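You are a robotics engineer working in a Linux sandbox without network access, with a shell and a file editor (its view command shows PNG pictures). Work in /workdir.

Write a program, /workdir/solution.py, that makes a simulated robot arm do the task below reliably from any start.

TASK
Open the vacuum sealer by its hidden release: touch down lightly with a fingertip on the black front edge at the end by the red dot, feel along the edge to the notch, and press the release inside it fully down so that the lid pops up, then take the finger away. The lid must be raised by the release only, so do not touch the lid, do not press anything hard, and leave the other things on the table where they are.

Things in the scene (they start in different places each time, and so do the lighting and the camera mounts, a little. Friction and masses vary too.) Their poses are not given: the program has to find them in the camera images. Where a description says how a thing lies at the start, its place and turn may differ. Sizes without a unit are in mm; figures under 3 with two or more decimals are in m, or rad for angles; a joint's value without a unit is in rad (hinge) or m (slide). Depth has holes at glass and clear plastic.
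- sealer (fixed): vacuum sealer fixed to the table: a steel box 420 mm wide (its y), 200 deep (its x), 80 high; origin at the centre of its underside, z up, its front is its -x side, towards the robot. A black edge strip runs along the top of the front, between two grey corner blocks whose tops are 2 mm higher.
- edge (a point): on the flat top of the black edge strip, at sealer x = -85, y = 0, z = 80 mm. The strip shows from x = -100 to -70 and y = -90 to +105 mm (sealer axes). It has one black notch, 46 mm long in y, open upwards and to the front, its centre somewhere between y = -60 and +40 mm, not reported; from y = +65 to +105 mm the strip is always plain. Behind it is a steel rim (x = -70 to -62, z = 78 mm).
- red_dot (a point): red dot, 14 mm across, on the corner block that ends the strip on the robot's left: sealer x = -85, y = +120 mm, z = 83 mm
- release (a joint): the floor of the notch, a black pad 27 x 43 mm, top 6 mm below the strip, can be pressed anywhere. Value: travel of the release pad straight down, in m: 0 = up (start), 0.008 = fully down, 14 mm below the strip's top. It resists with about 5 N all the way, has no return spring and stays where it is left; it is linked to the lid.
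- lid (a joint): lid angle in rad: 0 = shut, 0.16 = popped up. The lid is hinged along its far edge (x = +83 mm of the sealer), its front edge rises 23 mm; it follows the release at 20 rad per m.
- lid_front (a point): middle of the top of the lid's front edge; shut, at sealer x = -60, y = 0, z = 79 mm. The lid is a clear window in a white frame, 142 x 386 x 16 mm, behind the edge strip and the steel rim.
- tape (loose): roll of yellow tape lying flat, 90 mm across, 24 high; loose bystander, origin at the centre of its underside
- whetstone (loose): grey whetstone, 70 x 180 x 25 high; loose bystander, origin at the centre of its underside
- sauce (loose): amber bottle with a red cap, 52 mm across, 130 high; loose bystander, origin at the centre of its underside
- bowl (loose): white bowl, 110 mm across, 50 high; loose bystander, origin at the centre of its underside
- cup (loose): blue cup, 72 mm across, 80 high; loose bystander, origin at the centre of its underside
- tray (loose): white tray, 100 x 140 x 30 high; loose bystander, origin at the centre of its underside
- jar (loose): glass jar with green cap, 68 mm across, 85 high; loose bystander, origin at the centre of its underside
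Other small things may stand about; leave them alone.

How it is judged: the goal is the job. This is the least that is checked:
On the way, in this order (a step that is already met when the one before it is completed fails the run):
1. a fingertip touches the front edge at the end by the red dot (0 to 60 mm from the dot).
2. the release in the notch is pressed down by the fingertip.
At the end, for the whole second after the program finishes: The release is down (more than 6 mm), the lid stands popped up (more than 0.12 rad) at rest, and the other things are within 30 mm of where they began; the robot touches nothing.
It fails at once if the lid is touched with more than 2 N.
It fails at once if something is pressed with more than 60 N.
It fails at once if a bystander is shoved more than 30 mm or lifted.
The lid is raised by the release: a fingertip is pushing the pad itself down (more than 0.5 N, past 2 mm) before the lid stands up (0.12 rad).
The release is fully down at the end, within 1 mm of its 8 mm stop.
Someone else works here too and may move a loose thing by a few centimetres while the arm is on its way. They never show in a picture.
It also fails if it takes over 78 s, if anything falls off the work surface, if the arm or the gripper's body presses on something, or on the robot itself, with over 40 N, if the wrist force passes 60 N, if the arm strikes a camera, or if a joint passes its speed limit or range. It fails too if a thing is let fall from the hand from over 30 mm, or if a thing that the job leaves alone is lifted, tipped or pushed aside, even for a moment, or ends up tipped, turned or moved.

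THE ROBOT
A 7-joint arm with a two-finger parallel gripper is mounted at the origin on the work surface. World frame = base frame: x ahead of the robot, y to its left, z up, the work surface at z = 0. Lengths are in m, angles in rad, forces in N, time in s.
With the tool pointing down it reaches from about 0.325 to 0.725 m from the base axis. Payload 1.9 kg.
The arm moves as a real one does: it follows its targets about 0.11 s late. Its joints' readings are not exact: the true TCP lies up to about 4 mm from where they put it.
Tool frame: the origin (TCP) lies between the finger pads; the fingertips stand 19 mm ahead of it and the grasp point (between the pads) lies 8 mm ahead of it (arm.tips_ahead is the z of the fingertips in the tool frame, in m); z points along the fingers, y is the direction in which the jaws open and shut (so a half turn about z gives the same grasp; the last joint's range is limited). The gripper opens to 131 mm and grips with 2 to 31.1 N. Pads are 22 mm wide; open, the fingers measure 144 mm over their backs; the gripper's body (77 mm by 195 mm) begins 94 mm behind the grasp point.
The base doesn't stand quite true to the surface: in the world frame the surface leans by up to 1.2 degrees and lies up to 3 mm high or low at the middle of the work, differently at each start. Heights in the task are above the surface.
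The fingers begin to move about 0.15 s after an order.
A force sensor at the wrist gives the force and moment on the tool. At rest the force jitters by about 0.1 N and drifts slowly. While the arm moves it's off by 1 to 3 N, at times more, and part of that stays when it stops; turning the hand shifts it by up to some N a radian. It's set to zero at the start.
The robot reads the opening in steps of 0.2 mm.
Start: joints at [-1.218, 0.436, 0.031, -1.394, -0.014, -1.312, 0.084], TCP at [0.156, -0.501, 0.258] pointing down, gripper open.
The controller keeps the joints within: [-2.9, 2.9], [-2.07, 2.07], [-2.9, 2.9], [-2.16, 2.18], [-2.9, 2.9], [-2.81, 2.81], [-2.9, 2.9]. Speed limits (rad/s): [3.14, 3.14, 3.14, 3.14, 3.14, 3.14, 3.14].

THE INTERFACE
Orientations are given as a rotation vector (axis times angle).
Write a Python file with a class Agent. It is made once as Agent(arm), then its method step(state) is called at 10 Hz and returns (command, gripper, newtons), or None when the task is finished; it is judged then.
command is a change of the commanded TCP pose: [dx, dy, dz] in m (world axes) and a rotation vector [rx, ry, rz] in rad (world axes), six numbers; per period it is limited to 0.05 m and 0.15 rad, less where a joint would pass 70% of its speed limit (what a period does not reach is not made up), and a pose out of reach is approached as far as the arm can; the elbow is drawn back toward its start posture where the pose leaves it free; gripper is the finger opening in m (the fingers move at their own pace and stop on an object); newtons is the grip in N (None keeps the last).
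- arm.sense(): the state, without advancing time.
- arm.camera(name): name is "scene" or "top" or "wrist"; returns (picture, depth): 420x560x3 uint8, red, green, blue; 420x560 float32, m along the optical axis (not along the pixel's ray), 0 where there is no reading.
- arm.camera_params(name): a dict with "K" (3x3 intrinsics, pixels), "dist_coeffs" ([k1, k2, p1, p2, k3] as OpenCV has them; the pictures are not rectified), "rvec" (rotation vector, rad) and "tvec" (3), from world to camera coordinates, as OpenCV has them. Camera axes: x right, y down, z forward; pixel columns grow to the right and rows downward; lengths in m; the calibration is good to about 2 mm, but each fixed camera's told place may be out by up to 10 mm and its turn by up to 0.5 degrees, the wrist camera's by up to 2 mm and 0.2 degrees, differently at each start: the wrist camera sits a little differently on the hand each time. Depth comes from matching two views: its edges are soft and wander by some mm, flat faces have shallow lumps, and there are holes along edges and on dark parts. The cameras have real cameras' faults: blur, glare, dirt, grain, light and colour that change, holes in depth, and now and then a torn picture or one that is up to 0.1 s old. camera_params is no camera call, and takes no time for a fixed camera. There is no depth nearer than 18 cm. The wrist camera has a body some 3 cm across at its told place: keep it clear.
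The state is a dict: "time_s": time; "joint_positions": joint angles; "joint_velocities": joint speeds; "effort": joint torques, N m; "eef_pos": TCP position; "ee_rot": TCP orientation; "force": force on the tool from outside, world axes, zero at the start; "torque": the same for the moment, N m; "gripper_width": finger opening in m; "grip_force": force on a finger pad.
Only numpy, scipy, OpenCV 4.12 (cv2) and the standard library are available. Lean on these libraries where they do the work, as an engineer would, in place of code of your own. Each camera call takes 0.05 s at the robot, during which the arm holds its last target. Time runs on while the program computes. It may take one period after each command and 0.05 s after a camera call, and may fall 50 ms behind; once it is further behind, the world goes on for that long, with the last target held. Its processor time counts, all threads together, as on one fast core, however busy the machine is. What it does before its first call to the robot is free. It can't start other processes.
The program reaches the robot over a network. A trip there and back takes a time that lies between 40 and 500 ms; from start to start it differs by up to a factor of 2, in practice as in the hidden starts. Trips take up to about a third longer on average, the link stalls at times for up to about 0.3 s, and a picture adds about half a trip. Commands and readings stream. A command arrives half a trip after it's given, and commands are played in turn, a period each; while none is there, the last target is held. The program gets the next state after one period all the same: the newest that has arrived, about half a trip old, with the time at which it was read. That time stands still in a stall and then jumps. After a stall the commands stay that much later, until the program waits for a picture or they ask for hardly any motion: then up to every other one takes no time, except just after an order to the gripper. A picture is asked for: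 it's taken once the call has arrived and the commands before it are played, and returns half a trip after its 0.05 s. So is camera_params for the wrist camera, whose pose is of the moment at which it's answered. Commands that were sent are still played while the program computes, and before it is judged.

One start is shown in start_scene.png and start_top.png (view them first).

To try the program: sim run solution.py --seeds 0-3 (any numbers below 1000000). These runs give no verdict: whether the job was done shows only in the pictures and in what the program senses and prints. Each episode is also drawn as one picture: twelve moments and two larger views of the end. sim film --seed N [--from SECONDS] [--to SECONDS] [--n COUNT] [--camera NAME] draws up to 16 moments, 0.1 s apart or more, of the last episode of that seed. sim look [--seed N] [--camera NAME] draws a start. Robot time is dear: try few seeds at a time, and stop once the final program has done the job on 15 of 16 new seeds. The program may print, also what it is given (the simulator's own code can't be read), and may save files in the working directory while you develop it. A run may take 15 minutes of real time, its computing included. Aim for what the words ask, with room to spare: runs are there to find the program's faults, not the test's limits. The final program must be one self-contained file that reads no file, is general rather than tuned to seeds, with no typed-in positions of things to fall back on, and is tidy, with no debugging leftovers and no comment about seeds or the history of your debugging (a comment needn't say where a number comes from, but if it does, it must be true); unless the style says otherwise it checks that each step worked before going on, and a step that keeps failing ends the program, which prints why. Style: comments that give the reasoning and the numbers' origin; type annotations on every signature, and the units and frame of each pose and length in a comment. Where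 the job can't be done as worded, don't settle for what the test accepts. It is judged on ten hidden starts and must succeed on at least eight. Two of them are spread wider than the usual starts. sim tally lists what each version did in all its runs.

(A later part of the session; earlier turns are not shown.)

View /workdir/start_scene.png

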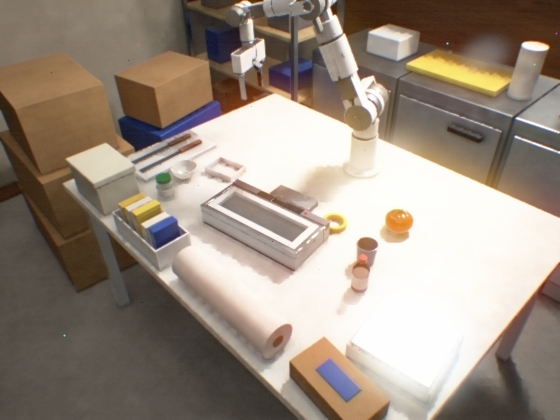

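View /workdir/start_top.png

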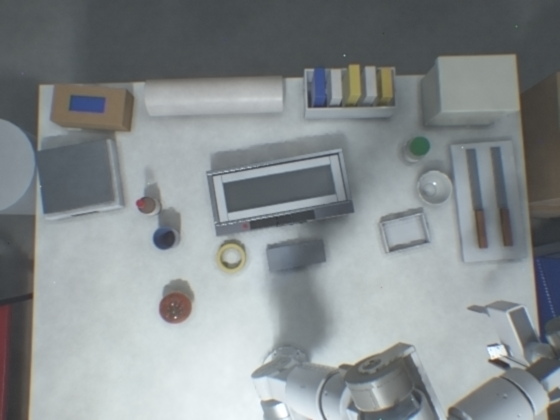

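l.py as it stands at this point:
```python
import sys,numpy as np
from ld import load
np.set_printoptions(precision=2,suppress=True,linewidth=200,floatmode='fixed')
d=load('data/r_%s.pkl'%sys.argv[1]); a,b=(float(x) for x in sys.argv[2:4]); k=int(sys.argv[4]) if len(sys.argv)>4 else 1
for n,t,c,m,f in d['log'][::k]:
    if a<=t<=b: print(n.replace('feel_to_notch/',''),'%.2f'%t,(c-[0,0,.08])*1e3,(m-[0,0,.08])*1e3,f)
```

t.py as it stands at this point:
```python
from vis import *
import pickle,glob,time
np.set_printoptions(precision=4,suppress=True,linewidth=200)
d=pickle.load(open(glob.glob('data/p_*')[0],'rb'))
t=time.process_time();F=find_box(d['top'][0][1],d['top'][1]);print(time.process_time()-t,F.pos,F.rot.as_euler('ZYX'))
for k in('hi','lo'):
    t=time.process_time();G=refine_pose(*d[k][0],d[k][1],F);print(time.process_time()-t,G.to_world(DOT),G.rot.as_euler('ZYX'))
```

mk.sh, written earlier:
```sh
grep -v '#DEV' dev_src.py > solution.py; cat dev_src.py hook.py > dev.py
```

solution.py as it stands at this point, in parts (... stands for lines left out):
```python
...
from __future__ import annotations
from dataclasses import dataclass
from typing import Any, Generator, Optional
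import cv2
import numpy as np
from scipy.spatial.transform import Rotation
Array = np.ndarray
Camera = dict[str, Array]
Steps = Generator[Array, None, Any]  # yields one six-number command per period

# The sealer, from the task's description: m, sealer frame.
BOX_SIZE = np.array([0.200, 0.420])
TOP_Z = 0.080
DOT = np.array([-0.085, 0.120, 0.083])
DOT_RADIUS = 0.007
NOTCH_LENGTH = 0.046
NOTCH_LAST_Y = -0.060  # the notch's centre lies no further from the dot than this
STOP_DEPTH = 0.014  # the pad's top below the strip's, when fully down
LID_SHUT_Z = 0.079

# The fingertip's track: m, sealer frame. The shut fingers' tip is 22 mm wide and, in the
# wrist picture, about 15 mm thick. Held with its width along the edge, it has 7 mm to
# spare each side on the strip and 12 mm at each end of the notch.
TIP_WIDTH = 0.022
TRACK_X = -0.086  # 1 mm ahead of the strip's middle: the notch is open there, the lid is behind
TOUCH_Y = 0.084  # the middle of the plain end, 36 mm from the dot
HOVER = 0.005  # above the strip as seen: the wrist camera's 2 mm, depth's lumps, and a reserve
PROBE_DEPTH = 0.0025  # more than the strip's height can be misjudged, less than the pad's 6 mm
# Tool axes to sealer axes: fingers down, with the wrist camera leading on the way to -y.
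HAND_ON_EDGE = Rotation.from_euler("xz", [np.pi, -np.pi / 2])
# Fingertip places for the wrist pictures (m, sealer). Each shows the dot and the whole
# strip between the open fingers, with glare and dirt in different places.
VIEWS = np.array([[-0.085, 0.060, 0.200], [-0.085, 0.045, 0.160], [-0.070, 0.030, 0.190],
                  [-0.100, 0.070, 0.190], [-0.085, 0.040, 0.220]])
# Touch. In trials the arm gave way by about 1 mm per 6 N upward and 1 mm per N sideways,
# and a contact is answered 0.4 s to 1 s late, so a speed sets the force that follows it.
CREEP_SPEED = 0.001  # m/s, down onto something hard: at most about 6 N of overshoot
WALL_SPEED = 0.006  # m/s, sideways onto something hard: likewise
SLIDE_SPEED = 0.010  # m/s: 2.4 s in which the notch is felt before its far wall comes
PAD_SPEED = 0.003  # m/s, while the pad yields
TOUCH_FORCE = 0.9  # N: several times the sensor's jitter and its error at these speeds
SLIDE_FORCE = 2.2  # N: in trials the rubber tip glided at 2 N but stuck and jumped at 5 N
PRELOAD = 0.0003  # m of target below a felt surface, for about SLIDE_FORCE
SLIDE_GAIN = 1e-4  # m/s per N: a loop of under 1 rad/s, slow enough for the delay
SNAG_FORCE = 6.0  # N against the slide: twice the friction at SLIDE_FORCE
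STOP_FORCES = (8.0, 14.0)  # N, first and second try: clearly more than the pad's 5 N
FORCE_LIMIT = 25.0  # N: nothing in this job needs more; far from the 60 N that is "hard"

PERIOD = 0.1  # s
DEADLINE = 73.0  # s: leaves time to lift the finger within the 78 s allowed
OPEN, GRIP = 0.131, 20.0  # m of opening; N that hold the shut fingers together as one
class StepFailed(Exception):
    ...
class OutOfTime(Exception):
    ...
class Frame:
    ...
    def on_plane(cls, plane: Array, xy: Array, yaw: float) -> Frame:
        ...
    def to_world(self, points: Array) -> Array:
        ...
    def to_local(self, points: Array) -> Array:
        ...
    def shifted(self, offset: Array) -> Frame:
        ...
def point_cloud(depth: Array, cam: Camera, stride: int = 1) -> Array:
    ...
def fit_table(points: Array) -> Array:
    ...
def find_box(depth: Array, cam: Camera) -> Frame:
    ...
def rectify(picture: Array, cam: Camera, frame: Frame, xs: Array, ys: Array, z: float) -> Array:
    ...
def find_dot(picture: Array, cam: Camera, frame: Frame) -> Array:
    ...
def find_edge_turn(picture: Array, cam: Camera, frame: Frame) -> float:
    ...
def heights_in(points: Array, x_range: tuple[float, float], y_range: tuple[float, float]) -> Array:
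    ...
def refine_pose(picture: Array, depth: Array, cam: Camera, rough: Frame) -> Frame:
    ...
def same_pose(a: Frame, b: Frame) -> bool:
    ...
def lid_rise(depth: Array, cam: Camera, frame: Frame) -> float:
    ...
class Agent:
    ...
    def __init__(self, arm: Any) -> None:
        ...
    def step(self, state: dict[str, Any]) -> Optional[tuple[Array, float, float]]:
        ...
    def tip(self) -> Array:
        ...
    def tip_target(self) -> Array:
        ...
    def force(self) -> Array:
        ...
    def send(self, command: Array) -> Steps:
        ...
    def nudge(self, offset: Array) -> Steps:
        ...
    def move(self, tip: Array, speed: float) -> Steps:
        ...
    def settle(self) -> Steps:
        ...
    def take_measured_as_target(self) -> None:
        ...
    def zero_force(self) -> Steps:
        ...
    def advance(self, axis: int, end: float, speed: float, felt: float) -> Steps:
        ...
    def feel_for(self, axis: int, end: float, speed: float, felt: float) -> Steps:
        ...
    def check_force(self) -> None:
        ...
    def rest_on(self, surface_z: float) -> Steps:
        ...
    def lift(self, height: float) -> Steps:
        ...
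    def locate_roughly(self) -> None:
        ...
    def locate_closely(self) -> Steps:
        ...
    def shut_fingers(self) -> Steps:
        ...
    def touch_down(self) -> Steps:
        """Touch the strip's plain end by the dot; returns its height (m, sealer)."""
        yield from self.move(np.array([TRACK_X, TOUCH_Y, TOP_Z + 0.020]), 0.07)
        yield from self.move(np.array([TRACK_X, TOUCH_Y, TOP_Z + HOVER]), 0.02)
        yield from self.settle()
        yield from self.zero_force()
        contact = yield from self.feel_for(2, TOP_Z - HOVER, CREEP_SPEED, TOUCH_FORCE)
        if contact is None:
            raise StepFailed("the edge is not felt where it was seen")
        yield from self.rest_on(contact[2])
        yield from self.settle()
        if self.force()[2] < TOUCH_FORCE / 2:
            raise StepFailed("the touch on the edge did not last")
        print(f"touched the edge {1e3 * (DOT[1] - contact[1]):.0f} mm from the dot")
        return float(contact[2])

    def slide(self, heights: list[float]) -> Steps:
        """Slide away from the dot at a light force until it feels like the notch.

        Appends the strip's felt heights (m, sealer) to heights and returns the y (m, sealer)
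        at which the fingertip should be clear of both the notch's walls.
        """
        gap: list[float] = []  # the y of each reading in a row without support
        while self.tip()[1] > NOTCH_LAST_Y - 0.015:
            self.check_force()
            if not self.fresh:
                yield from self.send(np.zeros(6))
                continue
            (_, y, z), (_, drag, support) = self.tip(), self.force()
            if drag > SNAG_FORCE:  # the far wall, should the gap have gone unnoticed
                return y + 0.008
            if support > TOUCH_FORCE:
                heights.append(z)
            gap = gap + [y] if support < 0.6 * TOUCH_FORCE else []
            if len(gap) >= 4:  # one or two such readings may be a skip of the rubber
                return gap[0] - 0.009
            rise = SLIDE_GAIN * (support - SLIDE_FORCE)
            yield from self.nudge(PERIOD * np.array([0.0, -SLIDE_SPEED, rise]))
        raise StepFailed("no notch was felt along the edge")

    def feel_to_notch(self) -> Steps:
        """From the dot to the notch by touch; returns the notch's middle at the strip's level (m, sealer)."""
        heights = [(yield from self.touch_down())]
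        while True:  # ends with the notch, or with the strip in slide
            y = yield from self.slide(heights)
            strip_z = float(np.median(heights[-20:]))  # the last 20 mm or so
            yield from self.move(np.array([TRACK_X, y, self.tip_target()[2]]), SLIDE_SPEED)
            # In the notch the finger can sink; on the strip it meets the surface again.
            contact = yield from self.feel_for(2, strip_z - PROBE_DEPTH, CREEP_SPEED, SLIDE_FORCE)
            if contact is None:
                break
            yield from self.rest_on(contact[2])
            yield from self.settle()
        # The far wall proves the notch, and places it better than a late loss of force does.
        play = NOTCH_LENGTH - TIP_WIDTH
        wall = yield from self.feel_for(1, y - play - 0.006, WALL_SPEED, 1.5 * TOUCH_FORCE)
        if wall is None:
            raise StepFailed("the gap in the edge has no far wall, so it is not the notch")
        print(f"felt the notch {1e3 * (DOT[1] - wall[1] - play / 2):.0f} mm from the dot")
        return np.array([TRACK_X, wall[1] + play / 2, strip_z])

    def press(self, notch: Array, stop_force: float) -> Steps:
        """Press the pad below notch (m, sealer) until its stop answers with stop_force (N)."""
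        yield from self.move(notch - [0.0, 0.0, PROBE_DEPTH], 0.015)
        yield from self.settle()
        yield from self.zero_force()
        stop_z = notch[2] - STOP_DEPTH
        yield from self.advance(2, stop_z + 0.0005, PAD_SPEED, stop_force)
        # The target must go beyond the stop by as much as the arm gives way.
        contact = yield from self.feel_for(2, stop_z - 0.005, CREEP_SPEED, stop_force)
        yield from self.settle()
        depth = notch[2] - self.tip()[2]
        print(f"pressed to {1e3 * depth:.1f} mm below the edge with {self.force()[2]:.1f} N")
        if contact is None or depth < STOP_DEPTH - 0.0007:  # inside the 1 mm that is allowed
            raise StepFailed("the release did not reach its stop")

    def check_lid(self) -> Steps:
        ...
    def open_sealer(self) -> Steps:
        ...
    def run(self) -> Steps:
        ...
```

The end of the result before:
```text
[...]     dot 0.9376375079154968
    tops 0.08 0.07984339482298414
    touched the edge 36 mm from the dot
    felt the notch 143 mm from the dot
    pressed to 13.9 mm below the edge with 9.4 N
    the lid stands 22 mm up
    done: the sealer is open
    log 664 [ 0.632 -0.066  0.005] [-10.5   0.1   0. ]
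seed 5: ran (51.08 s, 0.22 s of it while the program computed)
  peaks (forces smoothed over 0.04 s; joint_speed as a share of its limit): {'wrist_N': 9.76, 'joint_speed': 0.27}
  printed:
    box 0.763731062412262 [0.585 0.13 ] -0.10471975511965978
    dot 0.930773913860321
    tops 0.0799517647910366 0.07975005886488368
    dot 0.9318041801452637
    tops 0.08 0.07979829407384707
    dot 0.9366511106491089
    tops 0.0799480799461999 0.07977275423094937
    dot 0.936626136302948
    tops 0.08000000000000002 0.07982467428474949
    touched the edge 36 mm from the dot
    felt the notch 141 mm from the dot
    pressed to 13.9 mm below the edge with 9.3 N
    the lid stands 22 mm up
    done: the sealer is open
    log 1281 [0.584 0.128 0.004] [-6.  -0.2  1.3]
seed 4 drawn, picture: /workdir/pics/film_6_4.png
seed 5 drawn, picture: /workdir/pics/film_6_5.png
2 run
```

```bash
cd /workdir; python3 l.py 664 0 60 2
```

View /workdir/pics/film_6_5.png

```text
locate_closely/move 0.00 [-382.93 -517.09  157.66] [-384.93 -518.02  157.77] [0.00 0.00 0.00]
locate_closely/move 0.58 [-367.86 -509.68  156.79] [-384.95 -518.03  157.78] [ 0.28 -0.14  0.05]
locate_closely/move 0.80 [-340.41 -494.57  155.18] [-382.03 -517.44  158.53] [ 0.16 -0.22  0.81]
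locate_closely/move 0.99 [-303.83 -470.90  152.95] [-366.32 -510.99  159.07] [-0.55 -0.91 -0.53]
locate_closely/move 1.18 [-261.78 -437.83  150.19] [-341.63 -497.66  157.69] [-0.88  0.38  0.21]
locate_closely/move 1.39 [-218.11 -395.08  147.03] [-303.62 -473.47  155.53] [ 0.14  0.66 -1.90]
locate_closely/move 1.59 [-176.55 -343.31  143.56] [-273.50 -450.51  153.65] [-1.58 -1.83 -0.02]
locate_closely/move 1.80 [-140.37 -284.27  139.89] [-227.29 -407.72  150.21] [ 0.60 -0.61 -0.06]
locate_closely/move 1.99 [-111.90 -220.68  136.15] [-186.91 -359.69  146.55] [ 0.02 -0.04  0.98]
locate_closely/move 2.17 [ -92.31 -156.01  132.45] [-152.02 -307.40  143.20] [-0.40 -0.26  1.25]
locate_closely/move 2.39 [-81.39 -94.05 128.93] [-118.54 -239.71  139.10] [ 0.50 -0.25 -0.84]
locate_closely/move 2.58 [-77.70 -38.54 125.77] [ -97.39 -177.67  135.48] [ 0.23 -0.46 -0.03]
locate_closely/move 2.80 [-78.88   7.13 123.13] [ -83.26 -109.41  131.55] [-1.14 -0.62 -0.11]
locate_closely/move 3.00 [-82.09  40.06 121.19] [-78.24 -52.17 128.26] [-0.34  1.32 -0.62]
locate_closely/move 3.20 [-84.62  57.68 120.14] [-78.65  -4.03 125.45] [1.22 0.44 0.08]
locate_closely/settle 3.39 [-85.00  60.00 120.00] [-81.57  30.72 123.40] [1.01 0.86 0.21]
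locate_closely/settle 3.58 [-85.00  60.00 120.00] [-84.22  52.23 122.23] [0.15 1.15 0.53]
locate_closely/settle 3.79 [-85.00  60.00 120.00] [-84.76  57.05 122.15] [-0.15  0.45 -0.07]
locate_closely/settle 3.97 [-85.00  60.00 120.00] [-84.63  56.80 122.21] [-0.09  0.23 -0.10]
locate_closely/settle 4.17 [-85.00  60.00 120.00] [-84.64  57.12 122.22] [-0.20  0.14  0.06]
locate_closely/settle 4.40 [-85.00  60.00 120.00] [-84.65  57.30 122.23] [-0.06  0.19  0.26]
locate_closely/settle 4.59 [-85.00  60.00 120.00] [-84.65  57.35 122.23] [ 0.01  0.32 -0.08]
locate_closely/move 5.59 [-84.68  55.43 115.63] [-84.65  57.36 122.23] [0.13 0.30 0.08]
locate_closely/move 5.78 [-84.78  51.17 101.11] [-84.66  57.33 122.20] [-0.05  0.31  0.14]
locate_closely/move 6.00 [-84.92  46.93  86.60] [-84.55  55.98 115.06] [ 0.00 -0.01  0.12]
locate_closely/move 6.18 [-85.00  45.00  80.00] [-84.86  51.62 101.70] [-0.24  0.32  0.29]
locate_closely/settle 6.36 [-85.00  45.00  80.00] [-85.06  47.62  88.81] [-0.83  0.04 -0.22]
locate_closely/settle 6.60 [-85.00  45.00  80.00] [-85.10  45.02  80.28] [-0.10  0.53  0.18]
locate_closely/settle 6.79 [-85.00  45.00  80.00] [-84.84  44.46  80.24] [-0.20  0.17  0.07]
locate_closely/settle 6.99 [-85.00  45.00  80.00] [-85.09  44.74  79.98] [0.15 0.30 0.17]
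shut_fingers 7.17 [-91.75  50.67  66.88] [-91.75  50.67  66.88] [-0.06  0.38  0.21]
shut_fingers 7.96 [-91.75  50.67  66.88] [-91.47  50.81  67.06] [-0.23  0.36  0.03]
shut_fingers 8.16 [-91.75  50.67  66.88] [-91.44  50.80  67.07] [ 0.11  0.38 -0.08]
shut_fingers 8.36 [-91.75  50.67  66.88] [-91.44  50.81  67.06] [-0.14  0.63  0.03]
shut_fingers 8.55 [-91.75  50.67  66.88] [-91.43  50.82  67.06] [ 0.05  0.41 -0.03]
shut_fingers 8.72 [-91.75  50.67  66.88] [-91.47  50.81  67.07] [-0.04  0.37  0.13]
touch_down/move 8.96 [-90.92  54.82  60.96] [-91.49  50.80  67.06] [0.05 0.30 0.08]
touch_down/move 9.14 [-89.11  64.44  47.33] [-91.49  50.79  67.06] [0.29 0.02 0.06]
touch_down/move 9.36 [-87.30  75.26  32.15] [-90.14  54.27  62.70] [0.32 0.11 0.92]
touch_down/move 9.55 [-86.16  82.84  21.61] [-89.12  62.87  49.89] [0.44 0.38 0.99]
touch_down/move 9.76 [-86.00  84.00  19.36] [-87.39  73.97  34.04] [-0.44 -0.09  0.37]
touch_down/move 9.97 [-86.00  84.00  15.25] [-86.27  82.40  22.54] [-0.02 -0.52  0.16]
touch_down/move 10.15 [-86.00  84.00   9.75] [-85.68  84.42  19.90] [-0.47  0.13  0.11]
touch_down/move 10.35 [-86.00  84.00   5.64] [-85.55  84.06  16.42] [-0.03  0.40 -0.37]
touch_down/settle 10.57 [-86.00  84.00   5.00] [-85.73  84.08  10.40] [ 0.13  0.32 -0.03]
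touch_down/settle 10.76 [-86.00  84.00   5.00] [-85.80  84.10   6.27] [-0.03  0.08 -0.01]
touch_down/settle 10.96 [-86.00  84.00   5.00] [-85.71  84.12   5.26] [-0.15  0.31  0.32]
touch_down/zero_force 11.17 [-86.00  84.00   5.00] [-85.75  84.12   5.24] [-0.20  0.05  0.37]
touch_down/zero_force 11.36 [-86.00  84.00   5.00] [-85.86  84.10   5.13] [-0.12  0.19  0.10]
touch_down/zero_force 11.57 [-86.00  84.00   5.00] [-85.94  84.07   5.06] [-0.19  0.15  0.22]
touch_down/feel_for/advance 11.76 [-86.00  84.00   4.80] [-86.01  84.05   5.01] [-0.18  0.10  0.11]
touch_down/feel_for/advance 11.97 [-86.00  84.00   4.60] [-85.83  84.11   5.12] [-0.05 -0.16  0.06]
touch_down/feel_for/advance 12.17 [-86.00  84.00   4.40] [-85.84  84.10   4.97] [0.27 0.03 0.20]
touch_down/feel_for/advance 12.35 [-86.00  84.00   4.20] [-85.77  84.12   4.81] [0.14 0.28 0.01]
touch_down/feel_for/advance 12.56 [-86.00  84.00   4.00] [-85.73  84.14   4.62] [-0.04  0.09 -0.15]
touch_down/feel_for/advance 12.77 [-86.00  84.00   3.80] [-85.68  84.15   4.45] [0.01 0.12 0.10]
touch_down/feel_for/advance 12.97 [-86.00  84.00   3.60] [-85.63  84.17   4.28] [0.01 0.17 0.23]
touch_down/feel_for/advance 13.15 [-86.00  84.00   3.40] [-85.58  84.18   4.12] [-0.02  0.06 -0.06]
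touch_down/feel_for/advance 13.37 [-86.00  84.00   3.20] [-85.53  84.20   3.94] [-0.18  0.33  0.09]
touch_down/feel_for/advance 13.54 [-86.00  84.00   3.00] [-85.48  84.21   3.79] [ 0.09  0.25 -0.04]
touch_down/feel_for/advance 13.77 [-86.00  84.00   2.80] [-85.67  84.15   3.45] [-0.26  0.03 -0.14]
touch_down/feel_for/advance 13.95 [-86.00  84.00   2.60] [-85.71  84.14   3.24] [-0.09  0.28  0.12]
touch_down/feel_for/advance 14.15 [-86.00  84.00   2.40] [-85.73  84.13   3.03] [0.07 0.12 0.14]
touch_down/feel_for/advance 14.32 [-86.00  84.00   2.20] [-85.74  84.13   2.85] [-0.02 -0.03 -0.13]
touch_down/feel_for/advance 14.54 [-86.00  84.00   2.00] [-85.74  84.13   2.63] [-0.20  0.15  0.00]
touch_down/feel_for/advance 14.74 [-86.00  84.00   1.80] [-85.74  84.13   2.43] [-0.16  0.00 -0.02]
touch_down/feel_for/advance 14.96 [-86.00  84.00   1.60] [-85.75  84.13   2.21] [-0.06 -0.11  0.09]
touch_down/feel_for/advance 15.17 [-86.00  84.00   1.40] [-85.74  84.13   2.01] [ 0.07 -0.05 -0.00]
touch_down/feel_for/advance 15.36 [-86.00  84.00   1.20] [-85.74  84.13   1.81] [ 0.06 -0.12 -0.16]
touch_down/feel_for/advance 15.57 [-86.00  84.00   1.00] [-85.74  84.13   1.61] [ 0.06 -0.11  0.08]
touch_down/feel_for/advance 15.77 [-86.00  84.00   0.80] [-85.74  84.13   1.41] [-0.14 -0.21  0.08]
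touch_down/feel_for/advance 15.96 [-86.00  84.00   0.60] [-85.74  84.13   1.22] [0.11 0.08 0.04]
touch_down/feel_for/advance 16.17 [-86.00  84.00   0.40] [-85.74  84.13   1.00] [-0.16 -0.01  0.27]
touch_down/feel_for/advance 16.35 [-86.00  84.00   0.20] [-85.74  84.13   0.82] [-0.15 -0.28 -0.10]
touch_down/feel_for/advance 16.54 [-86.00  84.00  -0.00] [-85.74  84.13   0.63] [-0.07 -0.16 -0.03]
touch_down/feel_for/advance 16.77 [-86.00  84.00  -0.20] [-85.74  84.13   0.41] [ 0.40  0.07 -0.03]
touch_down/feel_for/advance 16.94 [-86.00  84.00  -0.40] [-85.74  84.13   0.23] [-0.09 -0.02  0.11]
touch_down/feel_for/advance 17.17 [-86.00  84.00  -0.60] [-85.74  84.13   0.01] [-0.18  0.03  0.12]
touch_down/feel_for/advance 17.36 [-86.00  84.00  -0.80] [-85.74  84.13  -0.19] [-0.12  0.13 -0.00]
touch_down/feel_for/advance 17.57 [-86.00  84.00  -1.00] [-85.74  84.13  -0.39] [-0.13  0.02 -0.00]
touch_down/feel_for/advance 17.77 [-86.00  84.00  -1.20] [-85.74  84.13  -0.53] [-0.08  0.12  0.27]
touch_down/rest_on 17.97 [-86.00  84.00  -0.85] [-85.74  84.13  -0.55] [-0.50  0.03  1.46]
touch_down/settle 18.15 [-86.00  84.00  -0.85] [-85.73  84.13  -0.57] [-0.67  0.21  2.61]
touch_down/settle 18.32 [-86.00  84.00  -0.85] [-85.73  84.13  -0.58] [-1.06  0.20  3.27]
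touch_down/settle 18.55 [-86.00  84.00  -0.85] [-85.73  84.13  -0.58] [-0.80  0.05  3.10]
touch_down/settle 18.76 [-86.00  84.00  -0.85] [-85.74  84.13  -0.58] [-0.90  0.24  3.26]
slide 18.96 [-86.00  82.00  -0.83] [-85.73  84.13  -0.58] [-1.00 -0.08  3.20]
slide 19.15 [-86.00  80.00  -0.80] [-85.74  84.13  -0.58] [-1.06  0.10  3.88]
slide 19.36 [-86.00  78.00  -0.75] [-85.73  84.08  -0.59] [-1.39  1.46  5.13]
slide 19.57 [-86.00  76.00  -0.67] [-85.73  83.98  -0.59] [-1.56  3.26  6.20]
slide 19.76 [-86.00  74.00  -0.60] [-85.74  83.89  -0.58] [-1.51  4.96  5.66]
move 19.97 [-86.00  73.15  -0.56] [-85.73  83.75  -0.55] [-1.69  6.63  5.78]
move 20.14 [-85.98  74.25  -0.56] [-85.04  79.88  -0.52] [0.47 3.35 3.62]
move 20.37 [-85.95  76.20  -0.56] [-84.81  73.10  -0.50] [0.97 0.07 1.48]
move 20.57 [-85.93  78.74  -0.56] [-85.00  72.61  -0.53] [1.51 0.86 3.66]
move 20.76 [-85.92  81.62  -0.56] [-85.93  73.11  -0.50] [ 1.44 -1.38  1.33]
move 20.96 [-85.92  84.56  -0.56] [-86.69  76.43  -0.52] [-0.23 -1.64  1.74]
move 21.17 [-85.94  87.31  -0.56] [-86.22  80.99  -0.54] [-0.72 -1.70  1.65]
move 21.36 [-85.97  89.60  -0.56] [-85.93  84.58  -0.56] [-0.43 -1.00  0.98]
move 21.56 [-85.99  91.17  -0.56] [-85.90  87.66  -0.56] [-0.53 -0.86  1.04]
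move 21.76 [-86.00  91.75  -0.56] [-85.90  90.01  -0.57] [-0.22 -0.83  0.59]
feel_for/advance 21.94 [-86.00  91.75  -0.76] [-85.90  91.58  -0.56] [-0.13 -0.44  0.56]
feel_for/advance 22.17 [-86.00  91.75  -0.96] [-85.89  92.36  -0.54] [ 0.09  0.10 -0.09]
feel_for/advance 22.37 [-86.00  91.75  -1.16] [-85.86  92.32  -0.57] [0.49 0.34 0.12]
feel_for/advance 22.55 [-86.00  91.75  -1.36] [-85.86  92.31  -0.58] [-0.20  0.03  0.75]
feel_for/advance 22.74 [-86.00  91.75  -1.56] [-85.85  92.32  -0.60] [-0.62  0.22  1.68]
settle 22.97 [-86.00  91.75  -0.91] [-85.85  92.32  -0.62] [-1.57  0.35  3.37]
settle 23.14 [-86.00  91.75  -0.91] [-85.84  92.31  -0.63] [-2.34  0.36  5.02]
settle 23.35 [-86.00  91.75  -0.91] [-85.84  92.31  -0.63] [-2.27  0.54  5.07]
settle 23.55 [-86.00  91.75  -0.91] [-85.84  92.31  -0.64] [-2.34  0.55  5.15]
settle 23.77 [-86.00  91.75  -0.91] [-85.84  92.31  -0.63] [-2.30  0.56  5.12]
settle 23.96 [-86.00  91.75  -0.91] [-85.84  92.31  -0.64] [-2.39  0.37  5.10]
settle 24.17 [-86.00  91.75  -0.91] [-85.85  92.31  -0.64] [-2.49  0.48  4.99]
slide 24.36 [-86.00  89.75  -0.86] [-85.85  92.31  -0.64] [-2.24  0.58  4.99]
slide 24.56 [-86.00  87.75  -0.80] [-85.85  92.31  -0.64] [-2.49  0.67  5.09]
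slide 24.77 [-86.00  85.75  -0.73] [-85.85  92.27  -0.65] [-2.24  2.01  6.30]
slide 24.97 [-86.00  83.75  -0.65] [-85.84  92.18  -0.63] [-2.46  3.35  5.95]
slide 25.14 [-86.00  81.75  -0.58] [-85.85  92.09  -0.62] [-2.71  5.06  5.86]
slide 25.36 [-86.00  79.75  -0.52] [-85.23  90.18  -0.60] [-0.89  4.26  4.93]
slide 25.56 [-86.00  77.75  -0.45] [-84.75  86.51  -0.63] [0.02 2.52 6.99]
slide 25.77 [-86.00  75.75  -0.47] [-84.88  78.22  -0.56] [-0.36  0.25  2.04]
slide 25.95 [-86.00  73.75  -0.44] [-85.58  76.77  -0.52] [ 0.50 -0.07  1.06]
slide 26.16 [-86.00  71.75  -0.47] [-86.00  75.48  -0.47] [0.39 1.43 0.63]
slide 26.36 [-86.00  69.75  -0.47] [-86.13  73.99  -0.49] [-0.38  0.46  0.24]
slide 26.57 [-86.00  67.75  -0.47] [-86.04  72.25  -0.52] [-0.19  0.54  2.12]
slide 26.77 [-86.00  65.75  -0.51] [-85.95  70.37  -0.45] [ 0.15  1.04 -0.08]
slide 26.96 [-86.00  63.75  -0.53] [-85.94  67.95  -0.46] [-0.32  0.67  1.12]
slide 27.16 [-86.00  61.75  -0.56] [-85.83  65.93  -0.43] [0.01 0.90 0.10]
slide 27.36 [-86.00  59.75  -0.59] [-85.88  64.03  -0.45] [-0.07  0.41  0.90]
slide 27.56 [-86.00  57.75  -0.63] [-85.83  62.13  -0.43] [-0.18  0.73  0.81]
slide 27.76 [-86.00  55.75  -0.67] [-85.77  60.24  -0.40] [-0.37  0.53  0.01]
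move 27.95 [-86.00  54.35  -0.69] [-85.69  58.36  -0.37] [-0.03  0.64  0.23]
move 28.17 [-86.00  52.61  -0.69] [-85.65  56.35  -0.37] [-0.18  1.08 -0.03]
feel_for/advance 28.32 [-86.00  52.22  -0.79] [-85.62  54.99  -0.37] [0.17 0.46 0.42]
feel_for/advance 28.56 [-86.00  52.22  -0.99] [-85.63  53.42  -0.36] [0.08 0.86 0.58]
settle 28.77 [-86.00  52.22  -0.70] [-85.61  52.41  -0.38] [0.02 0.76 1.15]
settle 28.97 [-86.00  52.22  -0.70] [-85.61  52.40  -0.39] [0.05 0.83 1.88]
settle 29.15 [-86.00  52.22  -0.70] [-85.61  52.41  -0.39] [-0.08  1.14  1.58]
settle 29.36 [-86.00  52.22  -0.70] [-85.61  52.40  -0.39] [-0.04  1.19  1.81]
settle 29.55 [-86.00  52.22  -0.70] [-85.61  52.40  -0.39] [0.14 0.84 1.85]
settle 29.73 [-86.00  52.22  -0.70] [-85.61  52.40  -0.39] [0.23 1.05 1.61]
settle 29.96 [-86.00  52.22  -0.70] [-85.61  52.41  -0.39] [0.31 1.22 1.66]
slide 30.17 [-86.00  50.22  -0.72] [-85.62  52.40  -0.39] [0.25 1.08 1.41]
slide 30.37 [-86.00  48.22  -0.73] [-85.61  52.40  -0.39] [0.29 1.19 1.31]
slide 30.57 [-86.00  46.22  -0.73] [-85.61  52.31  -0.40] [0.26 3.29 2.93]
slide 30.75 [-86.00  44.22  -0.68] [-85.61  51.82  -0.41] [-0.06  5.22  5.17]
slide 30.95 [-86.00  42.22  -0.55] [-85.39  44.52  -0.42] [0.83 0.39 5.95]
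slide 31.16 [-86.00  40.22  -0.53] [-85.46  43.56  -0.38] [1.00 1.78 4.75]
slide 31.36 [-86.00  38.22  -0.50] [-85.47  43.48  -0.37] [1.10 3.05 3.86]
slide 31.57 [-86.00  36.22  -0.48] [-85.83  41.63  -0.32] [0.26 4.37 2.40]
slide 31.76 [-86.00  34.22  -0.38] [-85.94  37.42  -0.33] [0.20 1.96 4.48]
slide 31.97 [-86.00  32.22  -0.33] [-85.95  37.14  -0.33] [0.25 2.34 4.01]
slide 32.16 [-86.00  30.22  -0.29] [-85.96  37.04  -0.32] [-0.02  4.74  3.80]
slide 32.37 [-86.00  28.22  -0.26] [-85.81  30.69  -0.33] [ 0.72 -0.44  5.98]
slide 32.57 [-86.00  26.22  -0.23] [-85.91  28.98  -0.29] [0.20 1.12 3.83]
slide 32.77 [-86.00  24.22  -0.23] [-85.91  28.90  -0.27] [0.54 2.47 2.58]
slide 32.97 [-86.00  22.22  -0.22] [-86.04  27.10  -0.26] [-0.52  2.42  3.13]
slide 33.15 [-86.00  20.22  -0.24] [-85.95  24.17  -0.24] [0.19 1.47 2.89]
slide 33.36 [-86.00  18.22  -0.25] [-85.95  22.82  -0.23] [0.40 1.65 2.13]
slide 33.56 [-86.00  16.22  -0.28] [-85.91  20.91  -0.17] [-0.28  1.62  0.30]
slide 33.73 [-86.00  14.22  -0.29] [-85.85  18.56  -0.18] [0.39 0.15 0.48]
slide 33.84 [-86.00  12.22  -0.31] [-85.86  17.68  -0.17] [0.40 1.64 0.56]
slide 34.15 [-86.00  11.22  -0.33] [-85.83  15.05  -0.15] [ 0.09  0.69 -0.02]
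slide 34.37 [-86.00   9.22  -0.37] [-85.85  14.55  -0.16] [0.07 0.56 0.29]
slide 34.54 [-86.00   7.22  -0.40] [-85.80  12.42  -0.15] [0.04 0.73 0.85]
slide 34.74 [-86.00   5.22  -0.43] [-85.72  10.71  -0.12] [-0.09  1.14  0.27]
slide 34.95 [-86.00   3.22  -0.45] [-85.69   8.62  -0.15] [0.17 1.63 1.92]
slide 35.17 [-86.00   1.22  -0.46] [-85.65   6.49  -0.15] [-0.25  1.66  2.33]
slide 35.33 [-86.00  -0.78  -0.48] [-85.63   4.94  -0.15] [0.09 1.43 1.92]
slide 35.57 [-86.00  -2.78  -0.48] [-85.61   2.75  -0.17] [0.24 2.55 2.73]
slide 35.76 [-86.00  -4.78  -0.49] [-85.60   0.88  -0.16] [0.27 2.01 2.69]
slide 35.97 [-86.00  -6.78  -0.48] [-85.59  -1.07  -0.16] [0.24 1.62 2.95]
slide 36.16 [-86.00  -8.78  -0.46] [-85.59  -2.93  -0.18] [0.20 3.49 3.13]
slide 36.35 [-86.00 -10.78  -0.44] [-85.61  -4.98  -0.20] [0.31 3.74 3.90]
slide 36.56 [-86.00 -12.78  -0.42] [-85.66  -7.60  -0.25] [0.18 2.93 3.24]
slide 36.76 [-86.00 -14.78  -0.44] [-87.08 -13.27  -1.27] [ 0.41 -0.20 -0.48]
slide 36.97 [-86.00 -16.78  -0.49] [-86.83 -13.91  -1.07] [ 0.15 -0.13 -0.42]
move 37.17 [-85.99 -18.21  -0.49] [-86.29 -14.45  -0.58] [-0.14 -0.04 -0.45]
move 37.27 [-85.99 -20.85  -0.49] [-86.06 -15.21  -0.43] [-0.34  0.10 -0.22]
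move 37.57 [-86.00 -22.27  -0.49] [-85.74 -17.24  -0.29] [-0.10  0.24 -0.44]
feel_for/advance 37.77 [-86.00 -22.27  -0.69] [-85.52 -19.29  -0.18] [ 0.65  0.28 -0.14]
feel_for/advance 37.95 [-86.00 -22.27  -0.89] [-85.32 -21.39  -0.08] [ 0.11  0.08 -0.19]
feel_for/advance 38.15 [-86.00 -22.27  -1.09] [-85.55 -21.98  -0.31] [-0.14 -0.02 -0.19]
feel_for/advance 38.36 [-86.00 -22.27  -1.29] [-85.60 -21.97  -0.42] [ 0.18  0.10 -0.25]
feel_for/advance 38.53 [-86.00 -22.27  -1.49] [-85.60 -21.98  -0.49] [-0.17 -0.06 -0.09]
feel_for/advance 38.75 [-86.00 -22.27  -1.69] [-85.62 -22.06  -0.74] [-0.17  0.29 -0.50]
feel_for/advance 38.96 [-86.00 -22.27  -1.89] [-85.72 -22.08  -1.21] [-0.07 -0.32 -0.57]
feel_for/advance 39.16 [-86.00 -22.27  -2.09] [-85.74 -22.07  -1.43] [-0.20  0.18 -0.26]
feel_for/advance 39.35 [-86.00 -22.27  -2.29] [-85.75 -22.07  -1.65] [-0.09 -0.07 -0.14]
feel_for/advance 39.56 [-86.00 -22.27  -2.49] [-85.76 -22.07  -1.86] [-0.01  0.23 -0.09]
feel_for/advance 39.73 [-86.00 -22.27  -2.66] [-85.75 -22.12  -2.02] [-0.15  0.54 -0.25]
feel_for/settle 39.97 [-86.00 -22.27  -2.66] [-85.74 -22.19  -2.26] [-0.13  0.24 -0.28]
feel_for/advance 40.16 [-86.00 -22.87  -2.66] [-85.75 -22.20  -2.43] [ 0.10  0.17 -0.15]
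feel_for/advance 40.37 [-86.00 -24.07  -2.66] [-85.74 -22.21  -2.46] [-0.18 -0.22 -0.35]
feel_for/advance 40.56 [-86.00 -25.27  -2.66] [-85.73 -22.41  -2.46] [ 0.01  0.17 -0.21]
feel_for/advance 40.76 [-86.00 -26.47  -2.66] [-85.77 -23.65  -2.54] [0.25 0.11 0.11]
feel_for/advance 40.96 [-86.00 -27.67  -2.66] [-85.77 -24.83  -2.58] [ 0.34  0.17 -0.15]
feel_for/advance 41.15 [-86.00 -28.87  -2.66] [-85.78 -25.95  -2.63] [-0.23  0.27 -0.37]
feel_for/advance 41.37 [-86.00 -30.07  -2.66] [-85.78 -27.21  -2.68] [ 0.24 -0.04 -0.21]
feel_for/advance 41.57 [-86.00 -31.27  -2.66] [-85.80 -28.46  -2.72] [ 0.15  0.02 -0.19]
feel_for/advance 41.73 [-86.00 -32.47  -2.66] [-85.81 -29.48  -2.74] [-0.19  0.27 -0.16]
feel_for/advance 41.97 [-86.00 -33.67  -2.66] [-85.76 -30.90  -2.55] [0.01 0.24 0.19]
feel_for/advance 42.17 [-86.00 -34.87  -2.66] [-85.75 -32.09  -2.49] [-0.01  0.30 -0.09]
feel_for/advance 42.37 [-86.00 -36.07  -2.66] [-85.74 -33.28  -2.48] [-0.30  0.11  0.00]
feel_for/advance 42.53 [-86.00 -37.27  -2.66] [-85.74 -34.29  -2.47] [ 0.15  0.31 -0.39]
press/move 42.76 [-86.00 -37.52  -2.66] [-85.74 -34.68  -2.47] [0.08 1.35 0.11]
press/move 42.96 [-85.97 -35.10  -2.66] [-85.73 -34.77  -2.47] [-0.43  2.94  0.71]
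press/move 43.17 [-85.95 -31.31  -2.66] [-85.72 -34.85  -2.48] [-0.82  4.64  1.21]
press/move 43.34 [-85.96 -27.25  -2.66] [-85.72 -34.82  -2.48] [-0.49  4.60  0.63]
press/move 43.57 [-85.98 -24.00  -2.66] [-85.74 -34.59  -2.44] [ 0.54  1.48 -1.27]
press/move 43.75 [-86.00 -22.68  -2.66] [-85.89 -31.78  -2.27] [ 0.81 -0.03 -0.46]
press/settle 43.96 [-86.00 -22.68  -2.66] [-85.76 -25.89  -2.24] [ 0.31  0.05 -0.24]
press/settle 44.17 [-86.00 -22.68  -2.66] [-85.75 -23.13  -2.41] [ 0.44 -0.19  0.10]
press/settle 44.33 [-86.00 -22.68  -2.66] [-85.75 -22.84  -2.44] [-0.10 -0.42 -0.35]
press/zero_force 44.57 [-86.00 -22.68  -2.66] [-85.74 -22.70  -2.46] [-0.02 -0.14 -0.31]
press/zero_force 44.76 [-86.00 -22.68  -2.66] [-85.74 -22.65  -2.47] [-0.09 -0.15 -0.30]
press/advance 44.92 [-86.00 -22.68  -2.96] [-85.74 -22.63  -2.47] [0.05 0.12 0.23]
press/advance 45.17 [-86.00 -22.68  -3.56] [-85.74 -22.63  -2.47] [ 0.20 -0.01 -0.12]
press/advance 45.34 [-86.00 -22.68  -4.16] [-85.75 -22.63  -2.53] [ 0.00 -0.16 -0.08]
press/advance 45.56 [-86.00 -22.68  -4.76] [-85.55 -22.51  -3.03] [ 0.02 -0.01 -0.13]
press/advance 45.76 [-86.00 -22.68  -5.36] [-85.45 -22.45  -3.62] [0.21 0.13 0.07]
press/advance 45.94 [-86.00 -22.68  -5.96] [-85.63 -22.45  -4.31] [-0.11  0.08  0.54]
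press/advance 46.15 [-86.00 -22.68  -6.56] [-85.70 -22.40  -4.99] [ 0.07 -0.33  0.13]
press/advance 46.36 [-86.00 -22.68  -7.16] [-85.72 -22.38  -5.63] [-0.15 -0.04  0.18]
press/advance 46.55 [-86.00 -22.68  -7.76] [-85.72 -22.37  -5.96] [-0.24  0.11  1.51]
press/advance 46.76 [-86.00 -22.68  -8.36] [-85.71 -22.37  -6.00] [-1.09  0.27  4.59]
press/advance 46.95 [-86.00 -22.68  -8.96] [-85.71 -22.38  -6.91] [-1.67  0.56  4.62]
press/advance 47.17 [-86.00 -22.68  -9.56] [-85.71 -22.39  -7.88] [-1.35  0.44  5.05]
press/advance 47.27 [-86.00 -22.68 -10.16] [-85.72 -22.40  -8.24] [-1.27  0.47  4.83]
press/advance 47.55 [-86.00 -22.68 -10.76] [-85.72 -22.40  -9.12] [-1.55  0.45  4.96]
press/advance 47.76 [-86.00 -22.68 -11.36] [-85.72 -22.40  -9.72] [-1.02  0.68  5.26]
press/advance 47.97 [-86.00 -22.68 -11.96] [-85.73 -22.41 -10.32] [-1.46  0.70  5.61]
press/advance 48.15 [-86.00 -22.68 -12.56] [-85.73 -22.41 -10.85] [-1.82  1.03  5.34]
press/advance 48.36 [-86.00 -22.68 -13.16] [-85.73 -22.42 -11.45] [-1.56  1.11  5.67]
press/advance 48.57 [-86.00 -22.68 -13.66] [-85.73 -22.42 -12.05] [-1.54  0.84  5.67]
press/feel_for/advance 48.77 [-86.00 -22.68 -13.86] [-85.73 -22.43 -12.62] [-1.48  0.94  5.75]
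press/feel_for/advance 48.97 [-86.00 -22.68 -14.06] [-85.74 -22.43 -13.15] [-1.50  0.81  5.95]
press/feel_for/advance 49.17 [-86.00 -22.68 -14.26] [-85.74 -22.43 -13.41] [-1.69  1.16  5.90]
press/feel_for/advance 49.37 [-86.00 -22.68 -14.46] [-85.74 -22.43 -13.60] [-1.62  0.91  5.97]
press/feel_for/advance 49.56 [-86.00 -22.68 -14.66] [-85.74 -22.44 -13.78] [-1.36  1.04  6.19]
press/feel_for/advance 49.76 [-86.00 -22.68 -14.86] [-85.74 -22.43 -13.97] [-1.38  0.93  6.18]
press/feel_for/advance 49.96 [-86.00 -22.68 -15.06] [-85.74 -22.44 -14.03] [-1.78  0.81  6.74]
press/feel_for/advance 50.16 [-86.00 -22.68 -15.26] [-85.74 -22.44 -14.03] [-1.80  1.23  7.32]
press/feel_for/advance 50.34 [-86.00 -22.68 -15.46] [-85.74 -22.43 -14.04] [-2.30  0.98  7.83]
press/settle 50.56 [-86.00 -22.68 -15.46] [-85.73 -22.44 -14.05] [-2.42  0.95  8.74]
press/settle 50.76 [-86.00 -22.68 -15.46] [-85.73 -22.43 -14.06] [-2.53  1.14  9.52]
press/settle 50.93 [-86.00 -22.68 -15.46] [-85.73 -22.44 -14.06] [-2.65  1.16  9.53]
press/settle 51.16 [-86.00 -22.68 -15.46] [-85.73 -22.43 -14.06] [-2.64  1.16  9.49]
press/settle 51.35 [-86.00 -22.68 -15.46] [-85.73 -22.43 -14.06] [-2.40  1.13  9.46]
press/settle 51.56 [-86.00 -22.68 -15.46] [-85.73 -22.44 -14.06] [-2.56  0.88  9.40]
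check_lid/lift/move 51.75 [-85.99 -22.67 -12.79] [-85.73 -22.44 -14.06] [-2.53  1.25  9.37]
check_lid/lift/move 51.94 [-85.97 -22.66  -5.53] [-85.73 -22.44 -14.06] [-2.67  1.08  9.67]
check_lid/lift/move 52.16 [-85.94 -22.63   5.16] [-85.75 -22.43 -14.02] [-0.81  0.93  5.21]
check_lid/lift/move 52.37 [-85.91 -22.60  18.14] [-86.55 -22.77  -9.02] [ 0.14 -0.78  0.01]
check_lid/lift/move 52.53 [-85.87 -22.56  32.27] [-85.98 -22.90   0.48] [ 0.08  0.13 -0.57]
check_lid/lift/move 52.74 [-85.83 -22.52  46.40] [-85.72 -22.44  13.77] [ 0.05  0.11 -0.57]
check_lid/lift/move 52.97 [-85.79 -22.49  59.38] [-85.63 -22.36  29.48] [0.39 0.37 0.18]
check_lid/lift/move 53.16 [-85.76 -22.46  70.07] [-85.60 -22.28  43.06] [0.17 0.08 0.07]
check_lid/lift/move 53.35 [-85.74 -22.45  77.33] [-85.54 -22.34  55.87] [0.27 0.22 0.15]
check_lid/lift/move 53.56 [-85.73 -22.44  80.00] [-85.51 -22.33  67.70] [-0.50 -0.30  0.17]
check_lid/settle 53.75 [-85.73 -22.44  80.00] [-85.48 -22.33  75.59] [-0.28  0.43 -0.42]
check_lid/settle 53.94 [-85.73 -22.44  80.00] [-85.46 -22.32  79.59] [ 0.33  0.23 -0.04]
check_lid/settle 54.16 [-85.73 -22.44  80.00] [-85.58 -22.31  80.02] [ 0.04 -0.10 -0.38]
```

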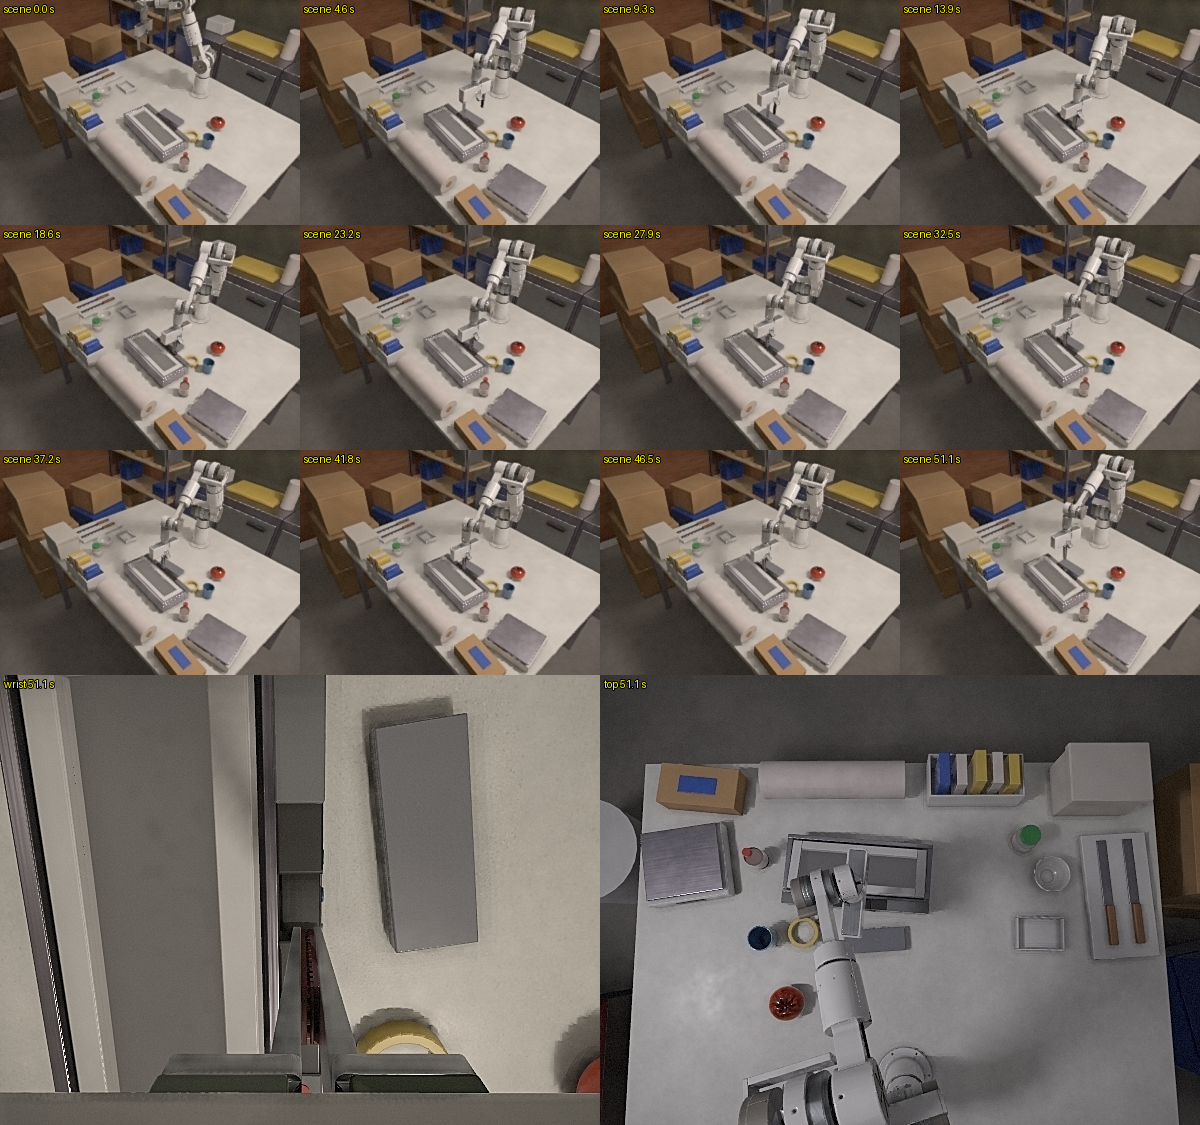

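```bash
cd /workdir; python3 - <<'E'
s=open('dev_src.py').read()
def rep(a,b):
    global s
    assert s.count(a)==1,a
    s=s.replace(a,b)
rep("NOTCH_LAST_Y = -0.060  # the notch's centre lies no further from the dot than this","NOTCH_FIRST_Y, NOTCH_LAST_Y = 0.040, -0.060  # the range of the notch's centre")
rep("TIP_WIDTH = 0.022\n","TIP_WIDTH = 0.022\nPLAY = NOTCH_LENGTH - TIP_WIDTH  # the tip's free travel between the notch's walls\n")
rep("SNAG_FORCE = 6.0  # N against the slide: twice the friction at SLIDE_FORCE","SNAG_FORCE = 9.0  # N against the slide: the tip took up to about 8 N to break away in trials")
a=s.index("        gap: list[float] = []"); b=s.index('        raise StepFailed("no notch was felt')
s=s[:a]+'''        gap: list[Array] = []  # the tip's place at each reading in a row without support
        while self.tip()[1] > NOTCH_LAST_Y - PLAY / 2 - 0.003:
            self.check_force()
            if not self.fresh:
                yield from self.send(np.zeros(6))
                continue
            tip, (_, drag, support) = self.tip(), self.force()
            if support > TOUCH_FORCE:
                heights.append(tip[2])
            # Nearer the dot than the notch can be (with 4 mm for the pose), all is friction.
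            if tip[1] < NOTCH_FIRST_Y + PLAY / 2 + 0.004:
                if drag > SNAG_FORCE:  # the far wall, should the gap have gone unnoticed
                    return tip[1] + PLAY / 3
                gap = gap + [tip] if support < 0.6 * TOUCH_FORCE else []
                # The rubber can skip on the plain strip too, but it cannot sink there; a
                # gap without sinking has to last longer to be worth a probe.
                sunk = any(place[2] < np.median(heights[-10:]) - 0.0002 for place in gap)
                if len(gap) >= (4 if sunk else 9):
                    return gap[0][1] - PLAY / 3
            # The tip's sticking makes peaks of force; answering them in full would lift it off.
            rise = SLIDE_GAIN * min(support - SLIDE_FORCE, 1.5)
            yield from self.nudge(PERIOD * np.array([0.0, -SLIDE_SPEED, rise]))
        raise StepFailed("no notch was felt along the edge")'''+s[b+len('        raise StepFailed("no notch was felt along the edge")'):]
rep('''        play = NOTCH_LENGTH - TIP_WIDTH
''','''        yield from self.zero_force()
''')
s=s.replace("y - play","y - PLAY").replace("play / 2","PLAY / 2")
rep("SLIDE_FORCE = 2.2  # N: in trials the rubber tip glided at 2 N but stuck and jumped at 5 N","SLIDE_FORCE = 2.4  # N: in trials the rubber tip glided near 2 N but stuck and jumped at 5 N")
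open('dev_src.py','w').write(s)
E
sh mk.sh; cat > t.py <<'E'
import pickle,numpy as np, dev_src as S
for f,k in (('d0_62929','top'),('d0_62929','scene')):
    d=pickle.load(open(f'data/{f}.pkl','rb'))
    F=S.find_box(d[k][0][1],d[k][1])
    # false-positive level: blank out the sealer
    de=d[k][0][1].copy(); P=F.to_local(S.point_cloud(de,d[k][1])); v,u=np.nonzero(de>0); m=(abs(P[:,0])<.11)&(abs(P[:,1])<.22); de[v[m],u[m]]=0
    try: S.find_box(de,d[k][1])
    except Exception as e: print(e)
E
python3 t.py; sim run dev.py --seeds 10-13 | grep -v tops
```

```text
box 0.7419509887695312 [ 0.585 -0.01 ] 0.1832595714594046
box 0.2744859457015991 [0.905 0.24 ] -0.026179938779914945
no box of the sealer's size is seen (best match 0.27)
box 0.579476535320282 [ 0.6  -0.02] 0.15707963267948966
box 0.3151718080043793 [ 0.845 -0.285] -0.026179938779914945
no box of the sealer's size is seen (best match 0.32)
seed 10: ran (53.09 s, 0.23 s of it while the program computed)
  peaks (forces smoothed over 0.04 s; joint_speed as a share of its limit): {'wrist_N': 15.97, 'joint_speed': 0.31}
  printed:
    box 0.7776350975036621 [ 0.555 -0.135] -0.15707963267948966
    dot 0.9300268888473511
    dot 0.9301877617835999
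    dot 0.9366793632507324
    dot 0.9366803765296936
    touched the edge 36 mm from the dot
    felt the notch 169 mm from the dot
    pressed to 14.0 mm below the edge with 9.8 N
    the lid stands 22 mm up
    done: the sealer is open
    log 1398 [ 0.557 -0.14   0.003] [-9.   0.3  0.5]
seed 11: ran (46.5 s, 0.23 s of it while the program computed)
  peaks (forces smoothed over 0.04 s; joint_speed as a share of its limit): {'wrist_N': 10.77, 'joint_speed': 0.31}
  printed:
    box 0.6735904812812805 [0.55  0.045] -0.1832595714594046
    dot 0.9276449680328369
    dot 0.9277985095977783
    dot 0.9355588555335999
    dot 0.934237003326416
    touched the edge 36 mm from the dot
    felt the notch 89 mm from the dot
    pressed to 13.9 mm below the edge with 10.2 N
    the lid stands 21 mm up
    done: the sealer is open
    log 479 [0.563 0.048 0.001] [-11.5  -0.7   0.1]
seed 12: ran (53.98 s, 0.22 s of it while the program computed)
  peaks (forces smoothed over 0.04 s; joint_speed as a share of its limit): {'wrist_N': 11.24, 'joint_speed': 0.31}
  printed:
    box 0.777843177318573 [0.535 0.01 ] -0.1308996938995747
    dot 0.9277420043945312
    dot 0.9284436106681824
    dot 0.936823844909668
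    dot 0.9369508028030396
    touched the edge 36 mm from the dot
    felt the notch 157 mm from the dot
    pressed to 13.9 mm below the edge with 10.9 N
    the lid stands 22 mm up
    done: the sealer is open
    log 10 [0.541 0.001 0.007] [-8.2 -1.4 -0.1]
seed 13: ran (44.29 s, 0.23 s of it while the program computed)
  peaks (forces smoothed over 0.04 s; joint_speed as a share of its limit): {'wrist_N': 9.41, 'joint_speed': 0.28}
  printed:
    box 0.7387378215789795 [0.62  0.045] -0.10471975511965978
    dot 0.9242790341377258
    dot 0.9260319471359253
    dot 0.923659086227417
    dot 0.9233972430229187
    touched the edge 36 mm from the dot
    felt the notch 86 mm from the dot
    pressed to 14.0 mm below the edge with 9.0 N
    the lid stands 21 mm up
    done: the sealer is open
    log 413 [0.612 0.041 0.003] [-6.   0.4  0.5]
seed 10 drawn, picture: /workdir/pics/film_10_10.png
seed 11 drawn, picture: /workdir/pics/film_10_11.png
seed 12 drawn, picture: /workdir/pics/film_10_12.png
seed 13 drawn, picture: /workdir/pics/film_10_13.png
4 run
```

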